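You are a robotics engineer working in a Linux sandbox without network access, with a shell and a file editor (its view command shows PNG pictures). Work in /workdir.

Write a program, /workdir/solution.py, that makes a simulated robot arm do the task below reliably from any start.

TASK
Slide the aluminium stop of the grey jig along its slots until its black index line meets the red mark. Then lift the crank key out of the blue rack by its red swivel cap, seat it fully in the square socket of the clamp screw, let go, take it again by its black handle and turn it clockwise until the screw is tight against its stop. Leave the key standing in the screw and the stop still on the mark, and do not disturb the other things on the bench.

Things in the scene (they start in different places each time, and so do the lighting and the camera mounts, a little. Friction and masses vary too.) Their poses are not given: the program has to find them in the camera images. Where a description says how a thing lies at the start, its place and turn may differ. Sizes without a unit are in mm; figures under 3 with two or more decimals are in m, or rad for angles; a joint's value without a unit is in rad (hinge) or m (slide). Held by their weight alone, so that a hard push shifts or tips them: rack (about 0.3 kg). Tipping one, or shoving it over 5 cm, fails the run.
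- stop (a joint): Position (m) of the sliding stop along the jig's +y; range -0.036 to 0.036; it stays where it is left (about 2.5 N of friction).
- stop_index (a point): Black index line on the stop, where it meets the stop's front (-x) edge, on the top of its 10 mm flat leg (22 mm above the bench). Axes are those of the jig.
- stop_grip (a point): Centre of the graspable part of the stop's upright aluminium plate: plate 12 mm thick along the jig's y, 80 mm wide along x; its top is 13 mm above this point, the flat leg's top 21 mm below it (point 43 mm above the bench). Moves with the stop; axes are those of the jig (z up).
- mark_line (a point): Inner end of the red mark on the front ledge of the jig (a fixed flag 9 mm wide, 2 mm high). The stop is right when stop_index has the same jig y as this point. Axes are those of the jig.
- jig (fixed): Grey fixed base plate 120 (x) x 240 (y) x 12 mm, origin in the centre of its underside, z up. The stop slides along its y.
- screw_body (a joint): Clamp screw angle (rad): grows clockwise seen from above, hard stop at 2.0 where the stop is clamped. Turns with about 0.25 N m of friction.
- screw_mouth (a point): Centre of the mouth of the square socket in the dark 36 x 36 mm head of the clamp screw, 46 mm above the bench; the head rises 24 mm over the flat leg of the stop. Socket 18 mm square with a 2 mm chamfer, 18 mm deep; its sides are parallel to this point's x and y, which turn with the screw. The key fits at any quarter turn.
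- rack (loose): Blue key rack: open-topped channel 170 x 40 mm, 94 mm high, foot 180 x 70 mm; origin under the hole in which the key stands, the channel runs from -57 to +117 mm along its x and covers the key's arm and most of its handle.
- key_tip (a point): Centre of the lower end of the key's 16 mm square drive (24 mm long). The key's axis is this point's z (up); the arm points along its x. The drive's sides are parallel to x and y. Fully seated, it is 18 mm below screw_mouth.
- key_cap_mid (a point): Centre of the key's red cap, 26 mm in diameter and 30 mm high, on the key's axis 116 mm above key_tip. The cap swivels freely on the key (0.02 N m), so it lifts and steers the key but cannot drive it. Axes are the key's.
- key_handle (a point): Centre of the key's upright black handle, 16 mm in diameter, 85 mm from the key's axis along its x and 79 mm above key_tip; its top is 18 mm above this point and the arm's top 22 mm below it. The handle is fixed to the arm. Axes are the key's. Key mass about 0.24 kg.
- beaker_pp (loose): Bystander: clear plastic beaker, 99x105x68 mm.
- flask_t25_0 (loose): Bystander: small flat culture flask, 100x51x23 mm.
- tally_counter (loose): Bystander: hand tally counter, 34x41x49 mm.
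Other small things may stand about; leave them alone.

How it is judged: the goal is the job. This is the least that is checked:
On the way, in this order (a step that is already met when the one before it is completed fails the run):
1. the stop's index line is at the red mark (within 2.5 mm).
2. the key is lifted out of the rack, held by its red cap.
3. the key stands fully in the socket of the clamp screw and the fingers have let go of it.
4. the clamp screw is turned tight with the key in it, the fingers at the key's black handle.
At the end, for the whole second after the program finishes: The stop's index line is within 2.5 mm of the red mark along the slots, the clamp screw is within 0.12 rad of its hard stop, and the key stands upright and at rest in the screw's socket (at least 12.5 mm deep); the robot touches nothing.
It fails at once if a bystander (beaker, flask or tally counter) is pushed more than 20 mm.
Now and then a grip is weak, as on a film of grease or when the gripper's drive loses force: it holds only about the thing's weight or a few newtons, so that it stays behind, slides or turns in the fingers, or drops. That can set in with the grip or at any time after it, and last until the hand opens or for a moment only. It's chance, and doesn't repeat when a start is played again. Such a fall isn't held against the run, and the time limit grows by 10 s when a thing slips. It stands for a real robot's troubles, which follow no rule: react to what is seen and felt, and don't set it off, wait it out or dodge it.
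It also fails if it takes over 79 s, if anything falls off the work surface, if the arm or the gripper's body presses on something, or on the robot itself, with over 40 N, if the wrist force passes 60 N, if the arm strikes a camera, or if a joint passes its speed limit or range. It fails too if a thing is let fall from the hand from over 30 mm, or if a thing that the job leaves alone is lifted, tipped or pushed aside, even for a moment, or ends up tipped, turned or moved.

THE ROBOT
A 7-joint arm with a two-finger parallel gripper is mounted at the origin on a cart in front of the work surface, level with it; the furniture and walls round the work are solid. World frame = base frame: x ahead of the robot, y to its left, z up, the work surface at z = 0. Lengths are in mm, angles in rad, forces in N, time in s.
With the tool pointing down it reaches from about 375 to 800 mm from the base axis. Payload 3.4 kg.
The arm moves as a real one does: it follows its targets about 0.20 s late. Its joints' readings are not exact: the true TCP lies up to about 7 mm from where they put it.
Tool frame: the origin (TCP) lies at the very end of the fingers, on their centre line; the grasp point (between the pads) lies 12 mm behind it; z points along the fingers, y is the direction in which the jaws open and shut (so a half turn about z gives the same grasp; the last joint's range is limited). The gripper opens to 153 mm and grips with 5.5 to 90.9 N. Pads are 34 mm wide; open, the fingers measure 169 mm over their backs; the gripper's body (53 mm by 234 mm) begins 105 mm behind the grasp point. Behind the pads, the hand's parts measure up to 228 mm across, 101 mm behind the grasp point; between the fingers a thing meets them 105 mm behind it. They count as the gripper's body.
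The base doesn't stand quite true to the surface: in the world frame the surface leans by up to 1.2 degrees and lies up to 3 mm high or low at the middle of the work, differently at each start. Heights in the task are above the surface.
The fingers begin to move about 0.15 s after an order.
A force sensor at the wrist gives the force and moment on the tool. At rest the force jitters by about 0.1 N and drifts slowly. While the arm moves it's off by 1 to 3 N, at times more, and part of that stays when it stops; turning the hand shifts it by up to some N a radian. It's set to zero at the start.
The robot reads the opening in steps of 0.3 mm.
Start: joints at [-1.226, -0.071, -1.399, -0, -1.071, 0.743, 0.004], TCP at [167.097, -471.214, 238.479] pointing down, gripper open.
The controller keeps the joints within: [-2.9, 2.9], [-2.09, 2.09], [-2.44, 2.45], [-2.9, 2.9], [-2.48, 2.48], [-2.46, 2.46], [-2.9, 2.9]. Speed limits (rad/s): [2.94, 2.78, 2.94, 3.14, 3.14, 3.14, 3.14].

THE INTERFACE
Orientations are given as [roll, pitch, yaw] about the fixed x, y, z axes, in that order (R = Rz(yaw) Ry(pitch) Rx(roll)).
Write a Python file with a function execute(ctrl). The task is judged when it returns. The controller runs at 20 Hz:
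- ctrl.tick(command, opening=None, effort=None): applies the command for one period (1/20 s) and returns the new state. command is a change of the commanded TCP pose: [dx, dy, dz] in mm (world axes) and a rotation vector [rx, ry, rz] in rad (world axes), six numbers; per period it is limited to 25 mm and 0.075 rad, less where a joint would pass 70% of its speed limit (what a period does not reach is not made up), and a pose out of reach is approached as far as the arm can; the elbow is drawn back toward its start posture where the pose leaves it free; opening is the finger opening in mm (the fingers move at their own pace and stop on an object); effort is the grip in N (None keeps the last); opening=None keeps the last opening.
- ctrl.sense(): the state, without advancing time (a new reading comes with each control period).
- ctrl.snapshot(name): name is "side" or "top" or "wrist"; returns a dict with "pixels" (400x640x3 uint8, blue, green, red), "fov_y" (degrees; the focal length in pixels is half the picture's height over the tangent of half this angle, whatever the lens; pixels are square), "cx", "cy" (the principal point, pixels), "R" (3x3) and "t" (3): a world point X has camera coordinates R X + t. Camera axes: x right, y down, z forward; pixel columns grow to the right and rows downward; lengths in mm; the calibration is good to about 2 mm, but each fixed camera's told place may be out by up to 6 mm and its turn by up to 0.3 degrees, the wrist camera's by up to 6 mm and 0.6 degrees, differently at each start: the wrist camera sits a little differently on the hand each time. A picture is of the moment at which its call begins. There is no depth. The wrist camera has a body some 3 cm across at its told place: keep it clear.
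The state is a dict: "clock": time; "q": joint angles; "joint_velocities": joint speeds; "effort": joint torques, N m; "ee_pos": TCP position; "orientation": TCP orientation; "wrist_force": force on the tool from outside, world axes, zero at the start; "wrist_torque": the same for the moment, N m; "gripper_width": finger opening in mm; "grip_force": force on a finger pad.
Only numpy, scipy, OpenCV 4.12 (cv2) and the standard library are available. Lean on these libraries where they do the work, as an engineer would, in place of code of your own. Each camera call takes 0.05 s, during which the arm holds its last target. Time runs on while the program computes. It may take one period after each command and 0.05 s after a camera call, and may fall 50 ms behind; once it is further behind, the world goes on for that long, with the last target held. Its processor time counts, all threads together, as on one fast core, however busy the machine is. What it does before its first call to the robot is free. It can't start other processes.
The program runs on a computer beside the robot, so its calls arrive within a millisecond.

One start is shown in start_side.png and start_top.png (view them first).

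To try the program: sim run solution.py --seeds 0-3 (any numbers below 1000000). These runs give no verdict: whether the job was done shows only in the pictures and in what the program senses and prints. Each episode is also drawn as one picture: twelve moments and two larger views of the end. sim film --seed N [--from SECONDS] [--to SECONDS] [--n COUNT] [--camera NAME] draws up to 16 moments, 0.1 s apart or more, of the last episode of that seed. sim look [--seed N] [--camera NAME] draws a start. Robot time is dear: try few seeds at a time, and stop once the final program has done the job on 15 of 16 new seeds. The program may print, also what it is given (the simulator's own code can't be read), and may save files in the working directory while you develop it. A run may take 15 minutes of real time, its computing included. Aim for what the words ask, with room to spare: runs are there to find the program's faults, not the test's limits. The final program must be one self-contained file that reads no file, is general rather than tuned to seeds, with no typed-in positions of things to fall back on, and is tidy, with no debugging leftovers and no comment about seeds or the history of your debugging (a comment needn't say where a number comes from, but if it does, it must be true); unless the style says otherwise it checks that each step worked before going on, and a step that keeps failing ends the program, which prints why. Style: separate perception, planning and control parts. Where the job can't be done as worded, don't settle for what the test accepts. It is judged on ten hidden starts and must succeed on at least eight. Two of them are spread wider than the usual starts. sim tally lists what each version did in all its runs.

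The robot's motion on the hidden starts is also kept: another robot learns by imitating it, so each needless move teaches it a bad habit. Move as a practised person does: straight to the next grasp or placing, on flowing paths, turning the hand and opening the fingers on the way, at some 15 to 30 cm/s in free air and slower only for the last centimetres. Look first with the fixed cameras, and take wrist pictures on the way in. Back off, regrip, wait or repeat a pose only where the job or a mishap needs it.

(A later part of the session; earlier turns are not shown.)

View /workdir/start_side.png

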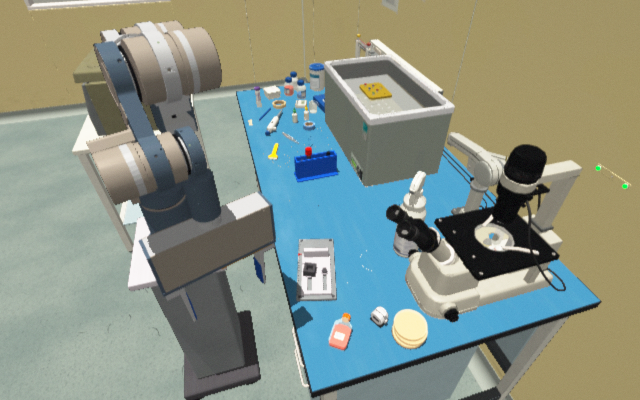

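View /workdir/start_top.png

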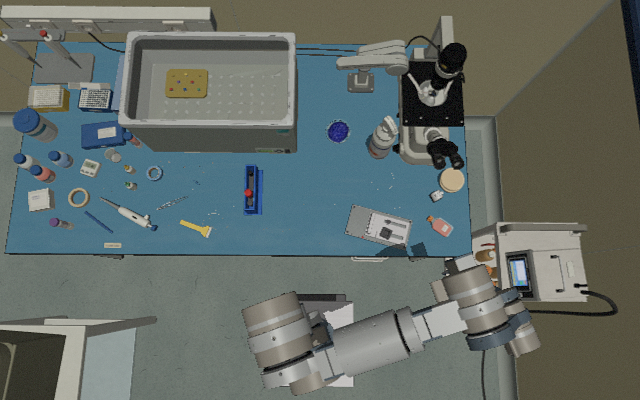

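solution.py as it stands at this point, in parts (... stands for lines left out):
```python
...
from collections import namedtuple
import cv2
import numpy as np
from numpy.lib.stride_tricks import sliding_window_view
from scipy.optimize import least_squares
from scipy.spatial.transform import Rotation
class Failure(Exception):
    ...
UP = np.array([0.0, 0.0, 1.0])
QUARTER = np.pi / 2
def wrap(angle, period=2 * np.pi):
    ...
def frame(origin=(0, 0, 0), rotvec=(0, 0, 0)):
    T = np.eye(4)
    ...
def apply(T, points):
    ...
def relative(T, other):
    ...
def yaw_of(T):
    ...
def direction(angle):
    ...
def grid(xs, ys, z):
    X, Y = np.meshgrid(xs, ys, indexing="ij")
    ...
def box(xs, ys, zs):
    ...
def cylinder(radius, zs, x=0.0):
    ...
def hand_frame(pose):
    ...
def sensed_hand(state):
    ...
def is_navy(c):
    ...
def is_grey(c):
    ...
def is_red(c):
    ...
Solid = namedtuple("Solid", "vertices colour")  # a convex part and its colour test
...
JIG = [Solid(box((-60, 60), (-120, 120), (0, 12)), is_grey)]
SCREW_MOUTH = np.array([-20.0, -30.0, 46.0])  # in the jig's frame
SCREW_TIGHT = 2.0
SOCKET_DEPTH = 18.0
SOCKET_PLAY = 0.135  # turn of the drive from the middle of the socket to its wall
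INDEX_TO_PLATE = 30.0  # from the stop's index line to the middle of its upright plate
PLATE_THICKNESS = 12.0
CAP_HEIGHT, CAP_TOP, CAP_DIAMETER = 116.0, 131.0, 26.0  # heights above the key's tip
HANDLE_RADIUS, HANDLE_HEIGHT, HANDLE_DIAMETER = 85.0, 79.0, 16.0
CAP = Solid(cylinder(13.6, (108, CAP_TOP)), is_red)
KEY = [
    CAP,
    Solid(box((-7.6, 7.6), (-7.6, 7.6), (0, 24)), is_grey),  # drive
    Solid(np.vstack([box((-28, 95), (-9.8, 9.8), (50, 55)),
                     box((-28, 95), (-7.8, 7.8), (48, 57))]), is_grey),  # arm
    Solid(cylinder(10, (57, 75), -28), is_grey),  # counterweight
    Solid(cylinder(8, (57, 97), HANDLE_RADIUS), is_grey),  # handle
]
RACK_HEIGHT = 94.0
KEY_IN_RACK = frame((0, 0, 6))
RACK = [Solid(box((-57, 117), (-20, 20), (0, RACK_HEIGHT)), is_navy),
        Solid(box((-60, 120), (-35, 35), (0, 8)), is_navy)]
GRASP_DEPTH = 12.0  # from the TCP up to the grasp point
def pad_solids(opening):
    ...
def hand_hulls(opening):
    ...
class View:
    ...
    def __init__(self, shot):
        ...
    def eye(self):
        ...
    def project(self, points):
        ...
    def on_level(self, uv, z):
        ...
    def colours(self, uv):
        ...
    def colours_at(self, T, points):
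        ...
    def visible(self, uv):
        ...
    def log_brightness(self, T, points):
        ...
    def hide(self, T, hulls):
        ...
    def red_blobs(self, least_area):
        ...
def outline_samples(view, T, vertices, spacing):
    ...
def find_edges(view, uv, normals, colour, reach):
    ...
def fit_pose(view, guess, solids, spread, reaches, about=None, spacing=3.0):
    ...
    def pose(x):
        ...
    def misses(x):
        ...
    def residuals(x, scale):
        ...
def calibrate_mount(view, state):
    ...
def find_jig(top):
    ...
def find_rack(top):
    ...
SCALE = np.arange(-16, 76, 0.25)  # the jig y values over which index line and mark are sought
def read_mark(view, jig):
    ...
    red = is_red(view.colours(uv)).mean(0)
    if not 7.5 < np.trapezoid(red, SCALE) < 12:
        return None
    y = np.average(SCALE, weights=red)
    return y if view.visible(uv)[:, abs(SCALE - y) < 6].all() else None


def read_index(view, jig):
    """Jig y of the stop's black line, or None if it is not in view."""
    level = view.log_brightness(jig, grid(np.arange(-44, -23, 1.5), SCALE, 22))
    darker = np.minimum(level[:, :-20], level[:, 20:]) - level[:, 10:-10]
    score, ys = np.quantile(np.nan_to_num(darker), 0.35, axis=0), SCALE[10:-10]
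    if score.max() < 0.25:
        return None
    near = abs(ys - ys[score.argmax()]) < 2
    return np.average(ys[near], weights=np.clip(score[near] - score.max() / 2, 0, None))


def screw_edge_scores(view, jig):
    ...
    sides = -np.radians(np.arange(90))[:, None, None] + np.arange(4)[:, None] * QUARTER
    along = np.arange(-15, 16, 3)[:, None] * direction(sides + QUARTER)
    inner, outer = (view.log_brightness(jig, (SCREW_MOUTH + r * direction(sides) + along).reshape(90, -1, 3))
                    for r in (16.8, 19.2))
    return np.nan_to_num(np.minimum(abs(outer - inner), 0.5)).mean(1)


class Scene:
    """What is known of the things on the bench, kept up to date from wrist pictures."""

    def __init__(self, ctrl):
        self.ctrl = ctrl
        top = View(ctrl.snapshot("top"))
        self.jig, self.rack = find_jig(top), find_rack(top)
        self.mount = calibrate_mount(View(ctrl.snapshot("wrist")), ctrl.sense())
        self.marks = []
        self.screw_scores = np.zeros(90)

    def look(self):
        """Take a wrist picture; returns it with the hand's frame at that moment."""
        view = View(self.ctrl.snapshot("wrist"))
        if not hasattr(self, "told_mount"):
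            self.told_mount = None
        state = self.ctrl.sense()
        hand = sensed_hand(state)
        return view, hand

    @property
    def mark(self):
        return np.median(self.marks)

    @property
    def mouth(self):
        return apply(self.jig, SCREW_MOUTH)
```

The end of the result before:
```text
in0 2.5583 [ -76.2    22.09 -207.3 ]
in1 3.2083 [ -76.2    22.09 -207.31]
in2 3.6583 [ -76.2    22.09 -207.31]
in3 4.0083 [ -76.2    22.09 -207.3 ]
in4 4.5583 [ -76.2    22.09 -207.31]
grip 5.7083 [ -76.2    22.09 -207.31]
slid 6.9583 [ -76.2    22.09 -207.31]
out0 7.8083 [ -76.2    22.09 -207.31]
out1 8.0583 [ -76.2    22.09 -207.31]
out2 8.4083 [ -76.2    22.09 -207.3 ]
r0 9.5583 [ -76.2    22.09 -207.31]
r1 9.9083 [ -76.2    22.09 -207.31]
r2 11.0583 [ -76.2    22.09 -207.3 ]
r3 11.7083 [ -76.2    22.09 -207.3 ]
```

```bash
cd /workdir; python3 - <<'E'
s=open('solution.py').read()
s=s[:s.index('class Scene:')]+'''class Scene:
    """What is known of the things on the bench, kept up to date from wrist pictures."""

    def __init__(self, ctrl):
        self.ctrl = ctrl
        top, wrist, state = View(ctrl.snapshot("top")), View(ctrl.snapshot("wrist")), ctrl.sense()
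        self.jig, self.rack = find_jig(top), find_rack(top)
        self.key = self.rack @ KEY_IN_RACK
        self.told_mount = wrist.from_world @ sensed_hand(state)
        self.mount = calibrate_mount(wrist, state)
        self.marks, self.index = [], None
        self.screw_scores = np.zeros(90)

    @property
    def mark(self):
        return np.median(self.marks)

    @property
    def mouth(self):
        return apply(self.jig, SCREW_MOUTH)

    @property
    def screw_angle(self):
        """The screw's clockwise turn from the jig's axes, known up to quarter turns."""
        offsets = np.arange(-8, 9)
        best = self.screw_scores.argmax()
        level = (self.screw_scores[best] + np.median(self.screw_scores)) / 2
        weights = np.clip(self.screw_scores[(best + offsets) % 90] - level, 1e-9, None)
        return np.radians(best + np.average(offsets, weights=weights))

    def look(self):
        """Take a wrist picture; view.hand is the hand's frame at that moment."""
        opening = self.ctrl.sense()["gripper_width"]
        view = View(self.ctrl.snapshot("wrist"))
        view.hand = relative(view.from_world, self.told_mount)
        view.from_world = self.mount @ np.linalg.inv(view.hand)
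        view.hide(view.hand, hand_hulls(opening))
        return view

    def update_jig(self, view, spread=3.0):
        jig, support = fit_pose(view, self.jig, JIG, (spread, spread, 2, 0.006, 0.006, spread / 200),
                                (round(2 + 1.2 * spread), 4, 2))
        if support[0] >= 60:
            self.jig = jig
        return support[0] >= 60

    def read_scale(self, view):
        mark, index = read_mark(view, self.jig), read_index(view, self.jig)
        if mark is not None:
            self.marks.append(mark)
        if index is not None:
            self.index = index
        return index is not None

    def study_jig(self, view):
        """Measure the jig, its mark, the stop and the screw; true once all of them are known."""
        if self.update_jig(view, 3.0 if self.screw_scores.any() else 10.0):
            self.read_scale(view)
            self.screw_scores += screw_edge_scores(view, self.jig)
        return bool(self.marks) and self.index is not None

    def update_key_in_rack(self, view):
        rack, support = fit_pose(view, self.rack, RACK, (8, 8, 3, 0.008, 0.008, 0.04), (14, 5, 2), spacing=4.0)
        if support.sum() < 40:
            return False
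        key, support = fit_pose(view, rack @ KEY_IN_RACK, [CAP], (3, 3, 0.5, 1e-3, 1e-3, 1e-3), (6, 2), spacing=2.0)
        if support[0] < 15:
            return False
        self.rack, self.key = rack, key
        return True

    def measure_hold(self, view, hold):
        """The key's frame in the hand, starting from the earlier estimate; None if it is not there."""
        pivot = view.hand @ frame(apply(hold, CAP_HEIGHT * UP))
        key, support = fit_pose(view, view.hand @ hold, KEY, (2, 0.7, 2, 0.006, 0.03, 0.06), (7, 3, 2), pivot, 2.0)
        return relative(view.hand, key) if support[0] >= 8 and support[1:].sum() >= 15 else None

    def update_standing_key(self, view):
        """Measure the key where it should stand in the socket; true if it does."""
        key, support = fit_pose(view, self.key, KEY, (1, 1, 1.5, 0.03, 0.03, 0.06), (8, 4, 2), spacing=2.0)
        if support[0] < 12:
            return False
        self.key = key
        return True


# ====================================================================== planning

TRAVEL_HEIGHT = 172.0  # of the TCP: clear of the cap of a key in the rack or in the socket
STOP_LEAN = 0.25  # keeps the camera back from the furniture and shows it the jig's front ledge
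HAND_OUTLINE = np.array([(27, 117), (27, -117), (-27, 117), (-27, -117), (92, 22), (84, 38), (84, 6)], float)
NEAREST_REACH, ROOMY_REACH, WRIST_RANGE = 375.0, 640.0, 2.65

# The hand's heading less the direction of the key's arm; these leave the drive in the camera's sight.
CAP_GRIP_ANGLES = np.radians([35, 45, 60, 75, 90, -50, -65, -80, -95])

KeyPlan = namedtuple("KeyPlan", "grip_angle socket_yaw")


def jig_pose(jig, x, y, z):
    return np.r_[apply(jig, (x, y, z)), yaw_of(jig), STOP_LEAN]


def posture_cost(points, headings):
    """Cost of hand poses. Furniture stands beyond the work, so the hand is kept near the base."""
    spot = points[..., 0] + 1j * points[..., 1]
    outline = spot[..., None] + np.exp(1j * headings)[..., None] * (HAND_OUTLINE @ (1, 1j))
    return ((np.maximum(abs(outline).max(-1) - ROOMY_REACH, 0) / 25) ** 2
            + (np.maximum(NEAREST_REACH - abs(spot), 0) / 15) ** 2
            + 1e3 * (abs(np.angle(spot) - headings) > WRIST_RANGE))


def turn_cost(start, end):
    return 0.7 * abs(end - start)


def plan_crank(mouth, rack, arm_yaw, turn, headings):
    """For each heading the hand may come with: the cost of cranking and the heading at the handle.

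    The hand turns with the handle, which is best pushed by the face of a pad.
    """
    share = np.linspace(0, 1, 8)
    path = mouth + HANDLE_RADIUS * direction(arm_yaw - turn * share)
    skews = np.tile(np.radians(np.arange(-45, 46, 15)), 5)
    starts = arm_yaw + skews + np.repeat(np.arange(-2, 3), 7) * np.pi
    in_rack = apply(np.linalg.inv(rack), path)
    rack_gap = np.hypot(np.maximum(abs(in_rack[:, 0] - 30) - 87, 0), np.maximum(abs(in_rack[:, 1]) - 20, 0))
    cranking = (posture_cost(path, starts[:, None] - turn * share).max(1) + 2.5 * skews ** 2
                + (max(45 - rack_gap.min(), 0) / 4) ** 2)
    headings = np.atleast_1d(headings)[:, None]
    cost = (cranking + turn_cost(headings, starts)
            + 0.5 * posture_cost((mouth + path[0]) / 2, (headings + starts) / 2))
    return cost.min(1), starts[cost.argmin(1)]


def remaining_turn(screw_angle):
    """Turn left to the hard stop: the screw starts loose, more than half a radian short of it."""
    return 0.55 + (SCREW_TIGHT - screw_angle - 0.55) % QUARTER


def plan_key(scene, heading):
    """Choose how to hold the cap and at which quarter turn to seat the key."""
    key_yaw, turn = yaw_of(scene.key), remaining_turn(scene.screw_angle) + SOCKET_PLAY
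    taking = key_yaw + CAP_GRIP_ANGLES
    options = []
    for quarter in range(-3, 5):
        socket_yaw = yaw_of(scene.jig) - scene.screw_angle + quarter * QUARTER
        seating = socket_yaw + CAP_GRIP_ANGLES
        cost = (turn_cost(heading, taking) + posture_cost(scene.key[:3, 3], taking)
                + turn_cost(taking, seating) + posture_cost(scene.mouth, seating)
                + plan_crank(scene.mouth, scene.rack, socket_yaw, turn, seating)[0])
        options.append((cost.min(), KeyPlan(CAP_GRIP_ANGLES[cost.argmin()], socket_yaw)))
    return min(options)[1]


def pose_for_key(hold, tip, yaw):
    """The hand pose that stands the held key upright with its tip at `tip` and its arm toward `yaw`."""
    lean = np.arctan2(hold[0, 2], hold[2, 2])
    upright = frame(rotvec=(0, -lean, 0)) @ hold
    heading = yaw - yaw_of(upright)
    return np.r_[tip - apply(frame(rotvec=heading * UP), upright[:3, 3]), heading, lean]


def raised(pose, z):
    return np.r_[pose[:2], z, pose[3:]]


# ====================================================================== control

PERIOD = 0.05
FREE_SPEED, NEAR_SPEED, TURN_RATE = 280.0, 170.0, 1.25
DELAY, LAG = 0.12, 0.10  # the arm follows its targets after a delay and a first-order lag
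BUMP_FORCE = 25.0


class Arm:
    """Moves the hand by smooth strokes that add up, so that one can blend into the next."""

    def __init__(self, ctrl):
        self.ctrl = ctrl
        self.state = ctrl.sense()
        self.target = np.zeros(5)
        self.target = self.goal = self.expected = self.pose
        self.pending = np.zeros((0, 5))
        self.history = [(self.state["clock"], self.target)]
        self.trimming = True
        self.opening = self.effort = None

    @property
    def pose(self):
        hand = sensed_hand(self.state)
        heading = np.arctan2(-hand[0, 1], hand[1, 1])
        return np.r_[hand[:3, 3], self.target[3] + wrap(heading - self.target[3]), np.arctan2(hand[2, 0], hand[2, 2])]

    @property
    def force(self):
        return np.array(self.state["wrist_force"])

    @property
    def width(self):
        return self.state["gripper_width"]

    @property
    def time_left(self):
        return len(self.pending) * PERIOD

    def stroke(self, path, cruise_time, ramp_time=0.45):
        """Add a move that starts now; path(share) gives the poses from the present goal onward."""
        cruise = np.ones(max(int(np.ceil(cruise_time / PERIOD)), 1))
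        speeds = np.convolve(cruise, np.hanning(round(ramp_time / PERIOD) + 2)[1:-1])
        steps = np.diff(path(np.r_[0, np.cumsum(speeds) / speeds.sum()]), axis=0)
        self.pending = np.pad(self.pending, ((0, max(len(steps) - len(self.pending), 0)), (0, 0)))
        self.pending[:len(steps)] += steps
        self.goal = self.goal + steps.sum(0)

    def aim(self, goal, speed=FREE_SPEED, ramp_time=0.45):
        change = goal - self.goal
        cruise_time = max(np.linalg.norm(change[:3]) / speed, np.linalg.norm(change[3:]) / TURN_RATE)
        self.stroke(lambda share: share[:, None] * change, cruise_time, ramp_time)

    def circle(self, centre, turn, rate, ramp_time=0.45):
        """Swing the hand about the vertical through `centre`, turning it along."""
        start = self.goal

        def path(share):
            return np.array([np.r_[centre + apply(frame(rotvec=a * UP), start[:3] - centre), start[3] + a, start[4]]
                             for a in share * turn])

        self.stroke(path, abs(turn) / rate, ramp_time)

    def halt(self):
        """Drop the moves under way and stay where the hand is now."""
        self.pending, self.goal = np.zeros((0, 5)), self.target
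        self.aim(self.pose, 400.0, PERIOD)

    def grip(self, opening, effort=None):
        self.opening, self.effort = opening, effort

    def tick(self):
        step = self.pending[0] if len(self.pending) else np.zeros(5)
        self.pending = self.pending[1:]
        sent = step.copy()
        if self.trimming and np.linalg.norm(self.target[:3] - self.expected[:3]) < 12:
            sent += 0.1 * (self.expected - self.pose)  # makes up what the controller dropped
        turn = hand_frame(self.target + sent)[:3, :3] @ hand_frame(self.target)[:3, :3].T
        self.history = self.history[-9:] + [(self.ctrl.sense()["clock"], self.target + step)]
        self.target, before = self.target + step, self.state["clock"]
        self.state = self.ctrl.tick(np.r_[sent[:3], cv2.Rodrigues(turn)[0].ravel()], self.opening, self.effort)
        self.follow(before, self.state["clock"])

    def follow(self, start, end):
        """Advance the estimate of where an unhindered arm would be."""
        times, step = np.linspace(start, end, 10, endpoint=False, retstep=True)
        issued = np.searchsorted([clock for clock, _ in self.history], times - DELAY) - 1
        for i in np.maximum(issued, 0):
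            self.expected = self.expected + (self.history[i][1] - self.expected) * (1 - np.exp(-step / LAG))

    def run(self, leave=0.0, until=lambda: False):
        """Play the moves up to `leave` seconds before their end (negative: past it).

        Returns true if `until` came true first.
        """
        for _ in range(round((self.time_left - leave) / PERIOD)):
            self.tick()
            if until():
                return True
            if np.linalg.norm(self.force) > BUMP_FORCE:
                self.halt()
                self.tick()
                raise Failure("the hand has run into something")
        return False

    def wait(self, seconds, until=lambda: False):
        return self.run(self.time_left - seconds, until)

    def close(self, effort, size):
        """Close the fingers; true if they come to rest on something of the given size."""
        self.grip(0, effort)
        self.wait(1.0, lambda: self.state["grip_force"] > 0.7 * effort or self.width < size - 4)
        return abs(self.width - size) < 3

    def release(self, opening):
        held = self.width
        self.grip(opening)
        self.wait(0.6, lambda: self.width > held + 2)


# ====================================================================== the task

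ATTEMPTS = 4
STOP_OPENING, CAP_OPENING, HANDLE_OPENING = 34.0, 54.0, 46.0
STOP_EFFORT, CAP_EFFORT, HANDLE_EFFORT = 12.0, 30.0, 20.0
STOP_GRIP_HEIGHT = 38.0
STOP_TOLERANCE = 1.3


class Job:
    def __init__(self, ctrl):
        self.scene = Scene(ctrl)
        self.arm = Arm(ctrl)
        self.hold = None  # the key's frame in the hand

    def run(self):
        self.survey_jig()
        self.retry(self.set_stop, "the stop does not come to rest on the mark")
        self.retry(self.move_key, "the key cannot be brought into the socket")
        self.retry(self.tighten, "the screw cannot be turned to its stop")

    @staticmethod
    def retry(step, complaint):
        if not any(step() for _ in range(ATTEMPTS)):
            raise Failure(complaint)

    # ---- the stop

    def survey_jig(self):
        """Come in over the jig's front edge, from where the fingers hide nothing of it."""
        arm, scene = self.arm, self.scene
        arm.grip(STOP_OPENING)
        for x, y in ((-85, 45), (-115, 20), (-115, 80)):
            arm.aim(jig_pose(scene.jig, x, y, TRAVEL_HEIGHT))
            arm.run(0.6)
            scene.study_jig(scene.look())
            arm.run(0.3)
            if scene.study_jig(scene.look()):
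                return
        raise Failure("the red mark or the index line cannot be seen")

    def stop_pose(self, index):
        return jig_pose(self.scene.jig, 0, index + INDEX_TO_PLATE, STOP_GRIP_HEIGHT)

    def set_stop(self):
        arm, scene = self.arm, self.scene
        arm.grip(STOP_OPENING)
        beside = jig_pose(scene.jig, -85, scene.index + INDEX_TO_PLATE, TRAVEL_HEIGHT)
        arm.aim(arm.goal + np.r_[scene.jig[:3, 1] * (scene.jig[:3, 1] @ (beside - arm.goal)[:3]), 0, 0])
        arm.aim(self.stop_pose(scene.index), NEAR_SPEED)
        for leave in (0.95, 0.5):
            arm.run(leave)
            scene.study_jig(scene.look())
            arm.aim(self.stop_pose(scene.index))
        arm.run(-0.05)
        arm.trimming = False
        if arm.close(STOP_EFFORT, PLATE_THICKNESS):
            arm.aim(self.stop_pose(scene.mark), 110.0)
            arm.run(-0.2)
        arm.release(STOP_OPENING)
        arm.trimming = True
        arm.aim(raised(arm.goal, TRAVEL_HEIGHT))
        arm.wait(0.2)
        arm.grip(CAP_OPENING)
        for leave in (0.3, 0.0, -0.2):
            arm.run(leave)
            view = scene.look()
            if scene.update_jig(view) and scene.read_scale(view):
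                return abs(scene.index - scene.mark) < STOP_TOLERANCE
        raise Failure("the index line cannot be seen after the slide")

    # ---- from the rack to the socket

    def dropped(self):
        return self.arm.width < CAP_DIAMETER - 5

    def move_key(self):
        plan = plan_key(self.scene, self.arm.goal[3])
        return self.take_key(plan) and self.carry_key(plan) and self.seat_key(plan) and self.leave_key()

    def take_key(self, plan):
        arm, scene = self.arm, self.scene

        def grasp():
            return np.r_[apply(scene.key, (CAP_HEIGHT - GRASP_DEPTH) * UP), yaw_of(scene.key) + plan.grip_angle, 0]

        arm.grip(CAP_OPENING)
        arm.aim(raised(grasp(), TRAVEL_HEIGHT))
        arm.run(0.2)
        if not scene.update_key_in_rack(scene.look()):
            arm.run(-0.2)
            if not scene.update_key_in_rack(scene.look()):
                raise Failure("the key is not in the rack")
        arm.aim(raised(grasp(), TRAVEL_HEIGHT), ramp_time=0.3)
        arm.aim(grasp(), NEAR_SPEED)
        arm.run(0.45)
        scene.update_key_in_rack(scene.look())
        arm.aim(grasp())
        arm.run(-0.05)
        if not arm.close(CAP_EFFORT, CAP_DIAMETER):
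            return False
        self.hold = relative(sensed_hand(arm.state), scene.key)
        arm.aim(arm.goal + np.r_[scene.rack[:3, 2] * (RACK_HEIGHT + 10), 0, 0], 220.0)
        return not arm.run(0.15, self.dropped) and self.check_hold(scene.look())

    def check_hold(self, view):
        hold = self.scene.measure_hold(view, self.hold)
        if hold is not None:
            self.hold = hold
        return hold is not None

    def socket_pose(self, plan, height):
        return pose_for_key(self.hold, self.scene.mouth + height * UP, plan.socket_yaw)

    def carry_key(self, plan):
        arm, scene = self.arm, self.scene
        arm.aim(raised(self.socket_pose(plan, 0), arm.goal[2]))
        if arm.wait(0.4, self.dropped) or not self.check_hold(scene.look()) or arm.run(0.35, self.dropped):
            return False
        arm.aim(self.socket_pose(plan, 14), NEAR_SPEED)
        for leave, height in ((0.35, 14), (0.0, 5)):
            if arm.run(leave, self.dropped):
                return False
            view = scene.look()
            if not self.check_hold(view):
                return False
            view.hide(view.hand @ self.hold, [solid.vertices for solid in KEY])
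            scene.update_jig(view)
            arm.aim(self.socket_pose(plan, height), ramp_time=0.3)
        return not arm.run(0.0, self.dropped)

    def seat_key(self, plan):
        arm, scene = self.arm, self.scene
        for nudge in ((0, 0), (2.5, 0), (-2.5, 0), (0, 2.5), (0, -2.5)):
            free = arm.force
            shift = np.r_[apply(frame(rotvec=arm.goal[3] * UP), (*nudge, 0)), 0, 0]
            arm.aim(self.socket_pose(plan, 5) + shift, ramp_time=0.3)
            arm.run(0.1)
            arm.aim(self.socket_pose(plan, -SOCKET_DEPTH - 4) + shift, 20.0, 0.15)
            touched = arm.run(-0.2, lambda: arm.force[2] - free[2] > 5 or self.dropped())
            arm.halt()
            scene.key = sensed_hand(arm.state) @ self.hold
            depth = scene.mouth[2] - scene.key[2, 3]
            if self.dropped() or (touched and depth > SOCKET_DEPTH - 4):
                return True
        return False

    def leave_key(self):
        arm, scene = self.arm, self.scene
        arm.release(HANDLE_OPENING)
        arm.aim(raised(arm.goal, TRAVEL_HEIGHT))
        arm.run(0.2)
        return scene.update_standing_key(scene.look())

    # ---- the screw

    def tighten(self):
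        arm, scene = self.arm, self.scene
        tight_yaw = yaw_of(scene.jig) - SCREW_TIGHT - SOCKET_PLAY
        expected = remaining_turn(scene.screw_angle) + SOCKET_PLAY
        turn = expected + wrap(yaw_of(scene.key) - tight_yaw - expected, QUARTER)
        arm_yaw = arm.goal[3] + wrap(yaw_of(scene.key) - arm.goal[3])
        heading = plan_crank(scene.mouth, scene.rack, arm_yaw, turn, arm.goal[3])[1][0]
        grasp = np.r_[apply(scene.key, (HANDLE_RADIUS, 0, HANDLE_HEIGHT - GRASP_DEPTH + 3)), heading, 0]
        arm.aim(raised(grasp, TRAVEL_HEIGHT))
        arm.run(0.35)
        arm.aim(grasp, NEAR_SPEED)
        arm.run(-0.05)
        arm.trimming = False
        if not arm.close(HANDLE_EFFORT, HANDLE_DIAMETER):
            raise Failure("no handle")

        def resistance():
            radial = arm.pose[:3] - scene.mouth
            return arm.force @ np.cross(UP, radial) / HANDLE_RADIUS

        arm.circle(scene.mouth, -turn - 0.6, 0.25)
        arm.run(0, lambda: resistance() > 12)
        arm.halt()
        print("turned", heading - arm.pose[3], "expected", turn, "a", scene.screw_angle)
        arm.release(HANDLE_OPENING)
        arm.aim(raised(arm.goal, TRAVEL_HEIGHT))
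        arm.run(-0.2)
        scene.look()
        return True


def execute(ctrl):
    try:
        Job(ctrl).run()
    except Failure as failure:
        print("Stopped:", failure)
'''
open('solution.py','w').write(s)
E
cat > tail.py <<'E'


# ---- development wrapper
import pickle as _pk, time as _tm
_execute = execute
class _Rec:
    def __init__(s,c): s.c=c;s.log=[];s.shots=[];s.ev=[]
    def tick(s,cmd,o=None,e=None):
        st=s.c.tick(cmd,o,e);s.log.append((st,np.array(cmd),o,e));return st
    def sense(s): return s.c.sense()
    def snapshot(s,n):
        st=s.c.sense();sh=s.c.snapshot(n);s.shots.append((n,st,sh));return sh
def _fmt(r):
    if isinstance(r,np.ndarray) and r.shape==(4,4): return '%s %s'%(r[:3,3].round(1),np.degrees(Rotation.from_matrix(r[:3,:3]).as_euler('xyz')).round(1))
    if isinstance(r,tuple): return ' '.join(_fmt(x) for x in r)
    if isinstance(r,float): return '%.2f'%r
    return str(r)
def execute(ctrl):
    np.set_printoptions(precision=2,suppress=True,linewidth=200)
    rec=_Rec(ctrl)
    def note(t,show=False):
        t='%.2f %s'%(ctrl.sense()['clock'],t);rec.ev.append(t)
        if show: print(t)
    def spy(owner,name,show=False):
        f=owner[name] if isinstance(owner,dict) else getattr(owner,name)
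        def g(*a,**k):
            r=f(*a,**k);note(name+' -> '+_fmt(r),show);return r
        if isinstance(owner,dict): owner[name]=g
        else: setattr(owner,name,g)
    for n in ('fit_pose','read_mark','read_index','plan_key'): spy(globals(),n)
    for n in ('measure_hold',): spy(Scene,n)
    for n in vars(Job).copy():
        if n[0]!='_' and n not in('run','retry','dropped','check_hold') and not n.endswith('_pose') and callable(vars(Job)[n]): spy(Job,n)
    job=[None];init=Job.__init__
    def init2(s,c): init(s,c);job[0]=s
    Job.__init__=init2
    try: _execute(rec)
    finally:
        sc={k:v for k,v in vars(job[0].scene).items() if k!='ctrl'} if job[0] else None
        _pk.dump((rec.log,rec.shots,rec.ev,sc),open('/workdir/data/last.pkl','wb'))
E
cat > go.sh <<'E'
#!/bin/bash
cd /workdir; cat solution.py tail.py > dev.py
for s in "$@"; do sim run dev.py --seeds $s | grep -v '^1 run'; mv data/last.pkl data/r$s.pkl; done
E
chmod +x go.sh
cat > show.py <<'E'
import sys,pickle,cv2,numpy as np
np.set_printoptions(precision=1,suppress=True,linewidth=200)
log,shots,ev,sc=pickle.load(open(f'data/r{sys.argv[1]}.pkl','rb'))
if len(sys.argv)>2:
    a,b=map(float,sys.argv[2:4]);k=int(sys.argv[4]) if len(sys.argv)>4 else 1
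    for s,c,o,e in [l for l in log if a<=l[0]['clock']<=b][::k]: print('%.2f'%s['clock'],s['ee_pos'],'%.3f'%s['orientation'][2],c[:3],'F',s['wrist_force'],'w %.1f g %.1f'%(s['gripper_width'],s['grip_force']),o)
else: print('\n'.join(ev))
ims=[]
for n,st,sh in shots[2:]:
    im=sh['pixels'][20:310,130:530].copy();cv2.putText(im,'%.2f'%st['clock'],(5,20),0,.7,(0,255,255),2);ims.append(im)
while len(ims)%5: ims.append(ims[0]*0)
cv2.imwrite('m.png',np.vstack([np.hstack(ims[i:i+5]) for i in range(0,len(ims),5)]))
E
./go.sh 0; python3 show.py 0
```

```text
seed 0: ran (15.33 s, 0.08 s of it while the program computed)
  peaks (forces smoothed over 0.04 s; joint_speed as a share of its limit): {'wrist_N': 29.02, 'joint_speed': 0.53}
  printed:
    Stopped: the hand has run into something
seed 0 drawn, picture: /workdir/pics/film_21_0.png
0.18 fit_pose -> [503.9 176.9  -0.6] [ -0.    0.  -16.9] [122]
0.18 fit_pose -> [530.2 -63.7   0.2] [ 0.1 -0.  10.5] [20 77]
0.18 fit_pose -> [ 165.1 -468.3  238.9] [  0.3   0.1 -70.1] [ 90 106]
2.78 fit_pose -> [494.9 172.7  -0.9] [  0.4   0.3 -16.8] [168]
2.78 read_mark -> 56.02
2.78 read_index -> 4.84
3.13 fit_pose -> [495.2 171.2  -0.3] [  0.3   0.7 -16.8] [172]
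3.13 read_mark -> 56.13
3.13 read_index -> 4.79
3.13 survey_jig -> None
3.58 fit_pose -> [495.4 170.5   0. ] [ -0.    0.9 -16.9] [175]
3.58 read_mark -> 55.79
3.58 read_index -> 4.36
4.08 fit_pose -> [495.1 170.9   0.5] [ -0.    1.  -16.8] [188]
4.08 read_mark -> None
4.08 read_index -> 5.07
6.88 fit_pose -> [494.8 170.6   0.5] [ -0.1   0.7 -16.8] [120]
6.88 read_mark -> 55.73
6.88 read_index -> 56.17
6.88 set_stop -> True
6.88 plan_key -> 0.61 -0.47
8.28 fit_pose -> [521.9 -65.   -2. ] [ 0.3  0.6 10.3] [44 40]
8.28 fit_pose -> [522.5 -64.7   4. ] [ 0.3  0.6 10.3] [26]
8.68 fit_pose -> [521.6 -64.3  -2. ] [ 0.6  0.7 10.3] [52 42]
8.68 fit_pose -> [521.8 -64.1   3.8] [ 0.6  0.8 10.3] [52]
10.33 fit_pose -> [525.  -65.2  78.2] [ 0.1  0.8 10.1] [49 14 93  2 27]
10.33 measure_hold -> [  -1.3    1.9 -105.1] [  0.2   1.1 -35.2]
10.33 take_key -> True
10.78 fit_pose -> [516.9 -51.  104.3] [0.2 1.3 7.2] [48 14 93  2 27]
10.78 measure_hold -> [  -1.4    1.8 -105.2] [  0.2   1.1 -35. ]
11.63 fit_pose -> [469.3 135.5  99.9] [  0.6   0.3 -23.9] [47  0 27  0 27]
11.63 measure_hold -> [  -1.1    1.4 -106. ] [  0.2   0.8 -34.8]
11.63 fit_pose -> [493.1 172.6  -0. ] [ -0.3   0.5 -16.8] [130]
12.03 fit_pose -> [464.7 147.2  65. ] [  0.5   0.3 -26.9] [48  0 20  2 26]
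12.03 measure_hold -> [  -0.8    1.4 -106.3] [  0.4   0.6 -34.8]
12.03 fit_pose -> [493.5 172.6   0. ] [ -0.6   0.5 -16.8] [142]
12.33 carry_key -> True
```

```bash
cd /workdir; python3 show.py 0 11.9 15
```

View /workdir/m.png

```text
11.93 [465.6 145.6 175.2] -3.003 [-0.1  0.1 -0.7] F [ 0.2 -1.1 -2.7] w 25.3 g 29.9 0
11.98 [465.  146.  171.3] -3.004 [0.2 0.1 0. ] F [-0.9 -0.8 -3. ] w 25.3 g 29.9 0
12.08 [464.6 146.9 166.9] -3.006 [ 0.2  0.1 -0.3] F [-1.  -0.2 -3.1] w 25.3 g 29.9 0
12.13 [465.  147.4 166.3] -3.006 [ 0.3  0.1 -1.3] F [-1.1 -0.4 -2.9] w 25.3 g 29.9 0
12.18 [465.6 147.8 166.2] -3.006 [ 0.3  0.1 -2.2] F [-1.  -0.3 -2.4] w 25.3 g 29.9 0
12.23 [466.3 148.3 166.1] -3.006 [ 0.2  0.1 -2.2] F [-1.2 -0.2 -1.8] w 25.3 g 29.9 0
12.28 [466.9 148.6 165.5] -3.006 [ 0.1  0.  -1.5] F [-1.3 -0.  -2. ] w 25.3 g 29.9 0
12.33 [467.3 148.8 164.2] -3.006 [-0.  -0.  -0.5] F [-0.9  0.1 -1.4] w 25.3 g 29.9 0
12.38 [467.2 148.8 162.3] -3.006 [-0.1 -0.  -0.1] F [-1.3 -0.2 -2.4] w 25.3 g 29.9 0
12.43 [466.8 148.8 160.5] -3.006 [-0.1 -0.  -0.1] F [-1.1 -0.1 -2.5] w 25.3 g 29.9 0
12.48 [466.2 148.8 158.9] -3.006 [-0. -0. -0.] F [-1.   0.1 -2.4] w 25.3 g 29.9 0
12.53 [465.9 148.8 157.9] -3.006 [ 0. -0.  0.] F [-1.   0.3 -2.6] w 25.3 g 29.9 0
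12.58 [465.9 148.8 157.5] -3.006 [ 0.1 -0.  -0.2] F [-0.9 -0.1 -2.6] w 25.3 g 29.9 0
12.63 [466.1 148.9 157.4] -3.006 [ 0.1 -0.  -0.7] F [-1.1 -0.1 -2.1] w 25.3 g 29.9 0
12.68 [466.3 149.  157.5] -3.006 [ 0.1 -0.  -0.9] F [-1.1 -0.4 -2.5] w 25.3 g 29.9 0
12.73 [466.5 149.1 157.4] -3.006 [ 0. -0. -1.] F [-1.1 -0.4 -2.1] w 25.3 g 29.9 0
12.78 [466.8 149.2 157.2] -3.006 [ 0. -0. -1.] F [-1.  0. -2.] w 25.3 g 29.9 0
12.83 [466.9 149.2 156.7] -3.006 [-0.  -0.1 -1. ] F [-1.  -0.2 -1.8] w 25.3 g 29.9 0
12.88 [466.9 149.2 155.8] -3.006 [-0.  -0.1 -1. ] F [-1.2 -0.2 -2. ] w 25.3 g 29.9 0
12.93 [466.7 149.2 154.8] -3.006 [-0.  -0.1 -1. ] F [-1.  -0.6 -2.3] w 25.3 g 29.9 0
12.98 [466.5 149.1 153.6] -3.006 [-0.  -0.1 -1. ] F [-0.9 -0.8 -2.1] w 25.3 g 29.9 0
13.03 [466.3 149.1 152.5] -3.006 [ 0. -0. -1.] F [-0.9 -0.6 -2.2] w 25.3 g 29.9 0
13.08 [466.6 149.2 151.7] -3.006 [ 0. -0. -1.] F [-0.6 -1.4 17.1] w 25.3 g 29.9 0
13.13 [467.4 149.4 151.5] -3.006 [0.1 0.4 4.2] F [-1.6 -2.2 20.5] w 25.3 g 29.9 0
13.18 [467.7 149.5 151.5] -3.006 [ 0.4 -0.1  1. ] F [-1.8 -2.1 19.5] w 25.3 g 29.9 0
13.23 [467.8 149.5 151.6] -3.006 [ 0.6 -0.1  1.5] F [-2.1 -2.1 14.5] w 25.3 g 29.9 0
13.28 [467.8 149.6 151.9] -3.006 [ 0.6 -0.1  1.5] F [-2.  -1.5  3.1] w 25.3 g 29.9 0
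13.33 [467.7 149.5 152.2] -3.006 [ 0.3 -0.1  0.7] F [-1.3 -0.5 -2.6] w 25.3 g 29.9 0
13.38 [467.5 149.5 152.8] -3.006 [ 0.1 -0.1 -0.4] F [-1.3 -0.3 -2.9] w 25.3 g 29.9 0
13.43 [467.5 149.3 153.6] -3.006 [ 0.  -0.  -0.9] F [-2.  -0.  -2.2] w 25.3 g 29.9 0
13.48 [468.  149.2 154.4] -3.006 [ 0.1 -0.  -0.9] F [-1.8  0.  -2.3] w 25.3 g 29.9 0
13.53 [468.6 149.1 155. ] -3.006 [ 0.  -0.  -0.9] F [-1.2  0.4 -2.4] w 25.3 g 29.9 0
13.58 [468.8 149.  155.1] -3.006 [ 0.  -0.  -0.9] F [-0.9 -0.2 -2.1] w 25.3 g 29.9 0
13.63 [468.7 148.8 154.8] -3.007 [-0.  0. -1.] F [-1.1 -0.5 -2.5] w 25.3 g 29.9 0
13.68 [468.4 148.6 154.2] -3.007 [ 0.  0. -1.] F [-0.8 -0.4 -2.3] w 25.3 g 29.9 0
13.73 [468.1 148.4 153.4] -3.007 [ 0.1  0.  -1. ] F [-1.1 -0.3 -2.3] w 25.3 g 29.9 0
13.78 [468.1 148.4 152.4] -3.007 [ 0.1  0.1 -1. ] F [-1.  -0.4 -2.1] w 25.3 g 29.9 0
13.83 [468.3 148.5 151.6] -3.007 [ 0.1  0.1 -1. ] F [-2.4 -2.  14.9] w 25.3 g 29.9 0
13.88 [468.9 148.6 151.3] -3.007 [ 0.1  0.1 -1. ] F [-2.9 -2.3 22. ] w 25.3 g 29.9 0
13.93 [469.5 148.8 151.2] -3.007 [ 0.   0.  -1.1] F [-3.5 -3.  24.3] w 25.3 g 29.9 0
13.98 [470.  149.  151.1] -3.007 [ 0.1 -0.2  5.7] F [-3.9 -3.3 31.2] w 25.3 g 29.9 0
14.03 [470.4 149.2 150.9] -3.007 [ 0.7  0.2 -0.7] F [-3.6 -0.2 28. ] w 25.3 g 30.0 0
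```

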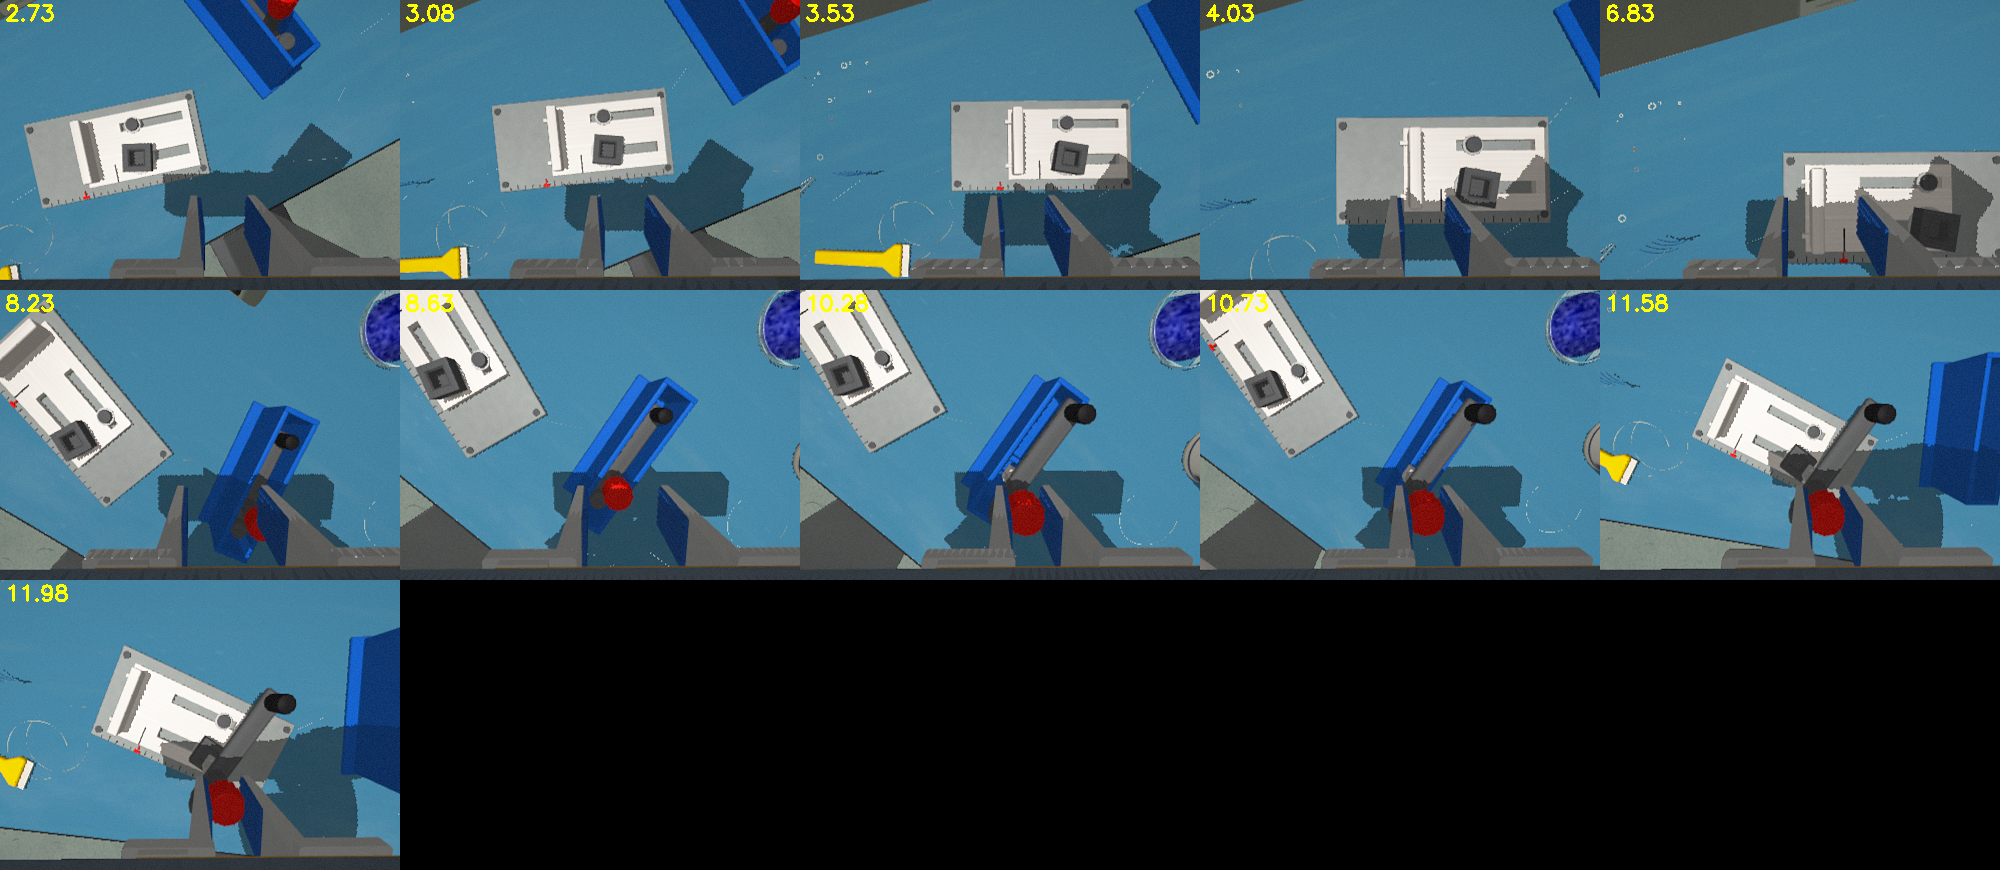

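```bash
cd /workdir; cat > ov.py <<'E'
import pickle,sys
from solution import *
np.set_printoptions(precision=2,suppress=True,linewidth=200)
def load(s): return pickle.load(open(f'data/r{s}.pkl','rb'))
def view_of(sc,st,sh):
    v=View(sh);v.hand=relative(v.from_world,sc['told_mount']);v.from_world=sc['mount']@np.linalg.inv(v.hand);v.hide(v.hand,hand_hulls(st['gripper_width']));v.raw=sh['pixels'];return v
def draw(v,items,centre,half=70,f=6):
    im=cv2.resize((255*(v.raw/255)**.6).astype(np.uint8),None,fx=f,fy=f,interpolation=0)
    for T,V,col in items: cv2.polylines(im,[cv2.convexHull((v.project(apply(T,V))*f+(f-1)/2).round().astype(np.int32))],True,col)
    c=(v.project(centre)*f).astype(int);return cv2.getRectSubPix(im,(2*half*f,2*half*f),(float(c[0]),float(c[1])))
def fm(T): return '%s %s'%(T[:3,3],np.degrees(Rotation.from_matrix(T[:3,:3]).as_euler('xyz')))
E
cat > c.py <<'E'
from ov import *
import solution as S
log,shots,ev,sc=load(0)
ims=[];J=sc['jig']
for n,st,sh in shots[2:]:
    v=view_of(sc,st,sh);t=st['clock']
    if t<7:
        J,_=fit_pose(v,J,JIG,(3,3,2,.006,.006,.02),(6,4,2))
        best=[]
        for x in np.arange(-23,-16.9,.5):
            for y in np.arange(-33,-26.9,.5):
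                S.SCREW_MOUTH=np.array([x,y,46.]);s=screw_edge_scores(v,J);best.append((s.max(),x,y,s.argmax()))
        b=np.array(sorted(best)[-12:]);print(t,b.mean(0));S.SCREW_MOUTH=np.array([-20,-30,46.])
        H=J@frame(S.SCREW_MOUTH,-.18*UP)
        if 3<t<5: ims.append(draw(v,[(H,box((-18,18),(-18,18),(0,)),(0,255,255)),(H,box((-11,11),(-11,11),(0,)),(0,255,255))],H[:3,3],35,10))
    if 10.5<t:
        hold=frame((-1,0,-105),-.61*UP)
        K,n=fit_pose(v,v.hand@hold,KEY,(2,.7,2,.006,.03,.06),(7,3,2),v.hand@frame((0,0,12)),2.);h=relative(v.hand,K);print(t,fm(h),apply(h,116*UP),n)
        H=sc['jig']@frame(S.SCREW_MOUTH,-.18*UP)
        ims.append(draw(v,[(K,s.vertices,(0,255,255)) for s in KEY]+[(H,box((-18,18),(-18,18),(0,)),(0,255,0))]+[(v.hand,p.vertices,(255,255,0)) for p in pad_solids(25.3)],apply(K,(15,0,60)),70,5))
cv2.imwrite('m.png',np.vstack([np.hstack(ims[:3]),np.hstack(ims[3:6])]))
E
python3 c.py
```

View /workdir/m.png

```text
2.7333 [  0.5  -19.79 -30.54   9.67]
3.0833 [  0.45 -21.12 -31.21  10.08]
3.5333 [  0.47 -20.75 -30.92  10.25]
4.0333 [  0.45 -20.25 -30.88  11.17]
6.8333 [  0.34 -19.92 -31.5   10.75]
10.7333 [  -1.23    1.51 -105.45] [  0.14   0.85 -34.93] [ 0.02  0.3  10.54] [51 14 92  2 27]
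11.5833 [  -1.26    0.22 -106.55] [ -0.14   0.44 -34.5 ] [-0.37 -0.05  9.44] [50  0 26  0 27]
11.9833 [  -1.42   -0.16 -106.63] [ -0.3    0.4  -34.42] [-0.4  -0.12  9.37] [50  0 20  0 27]
```

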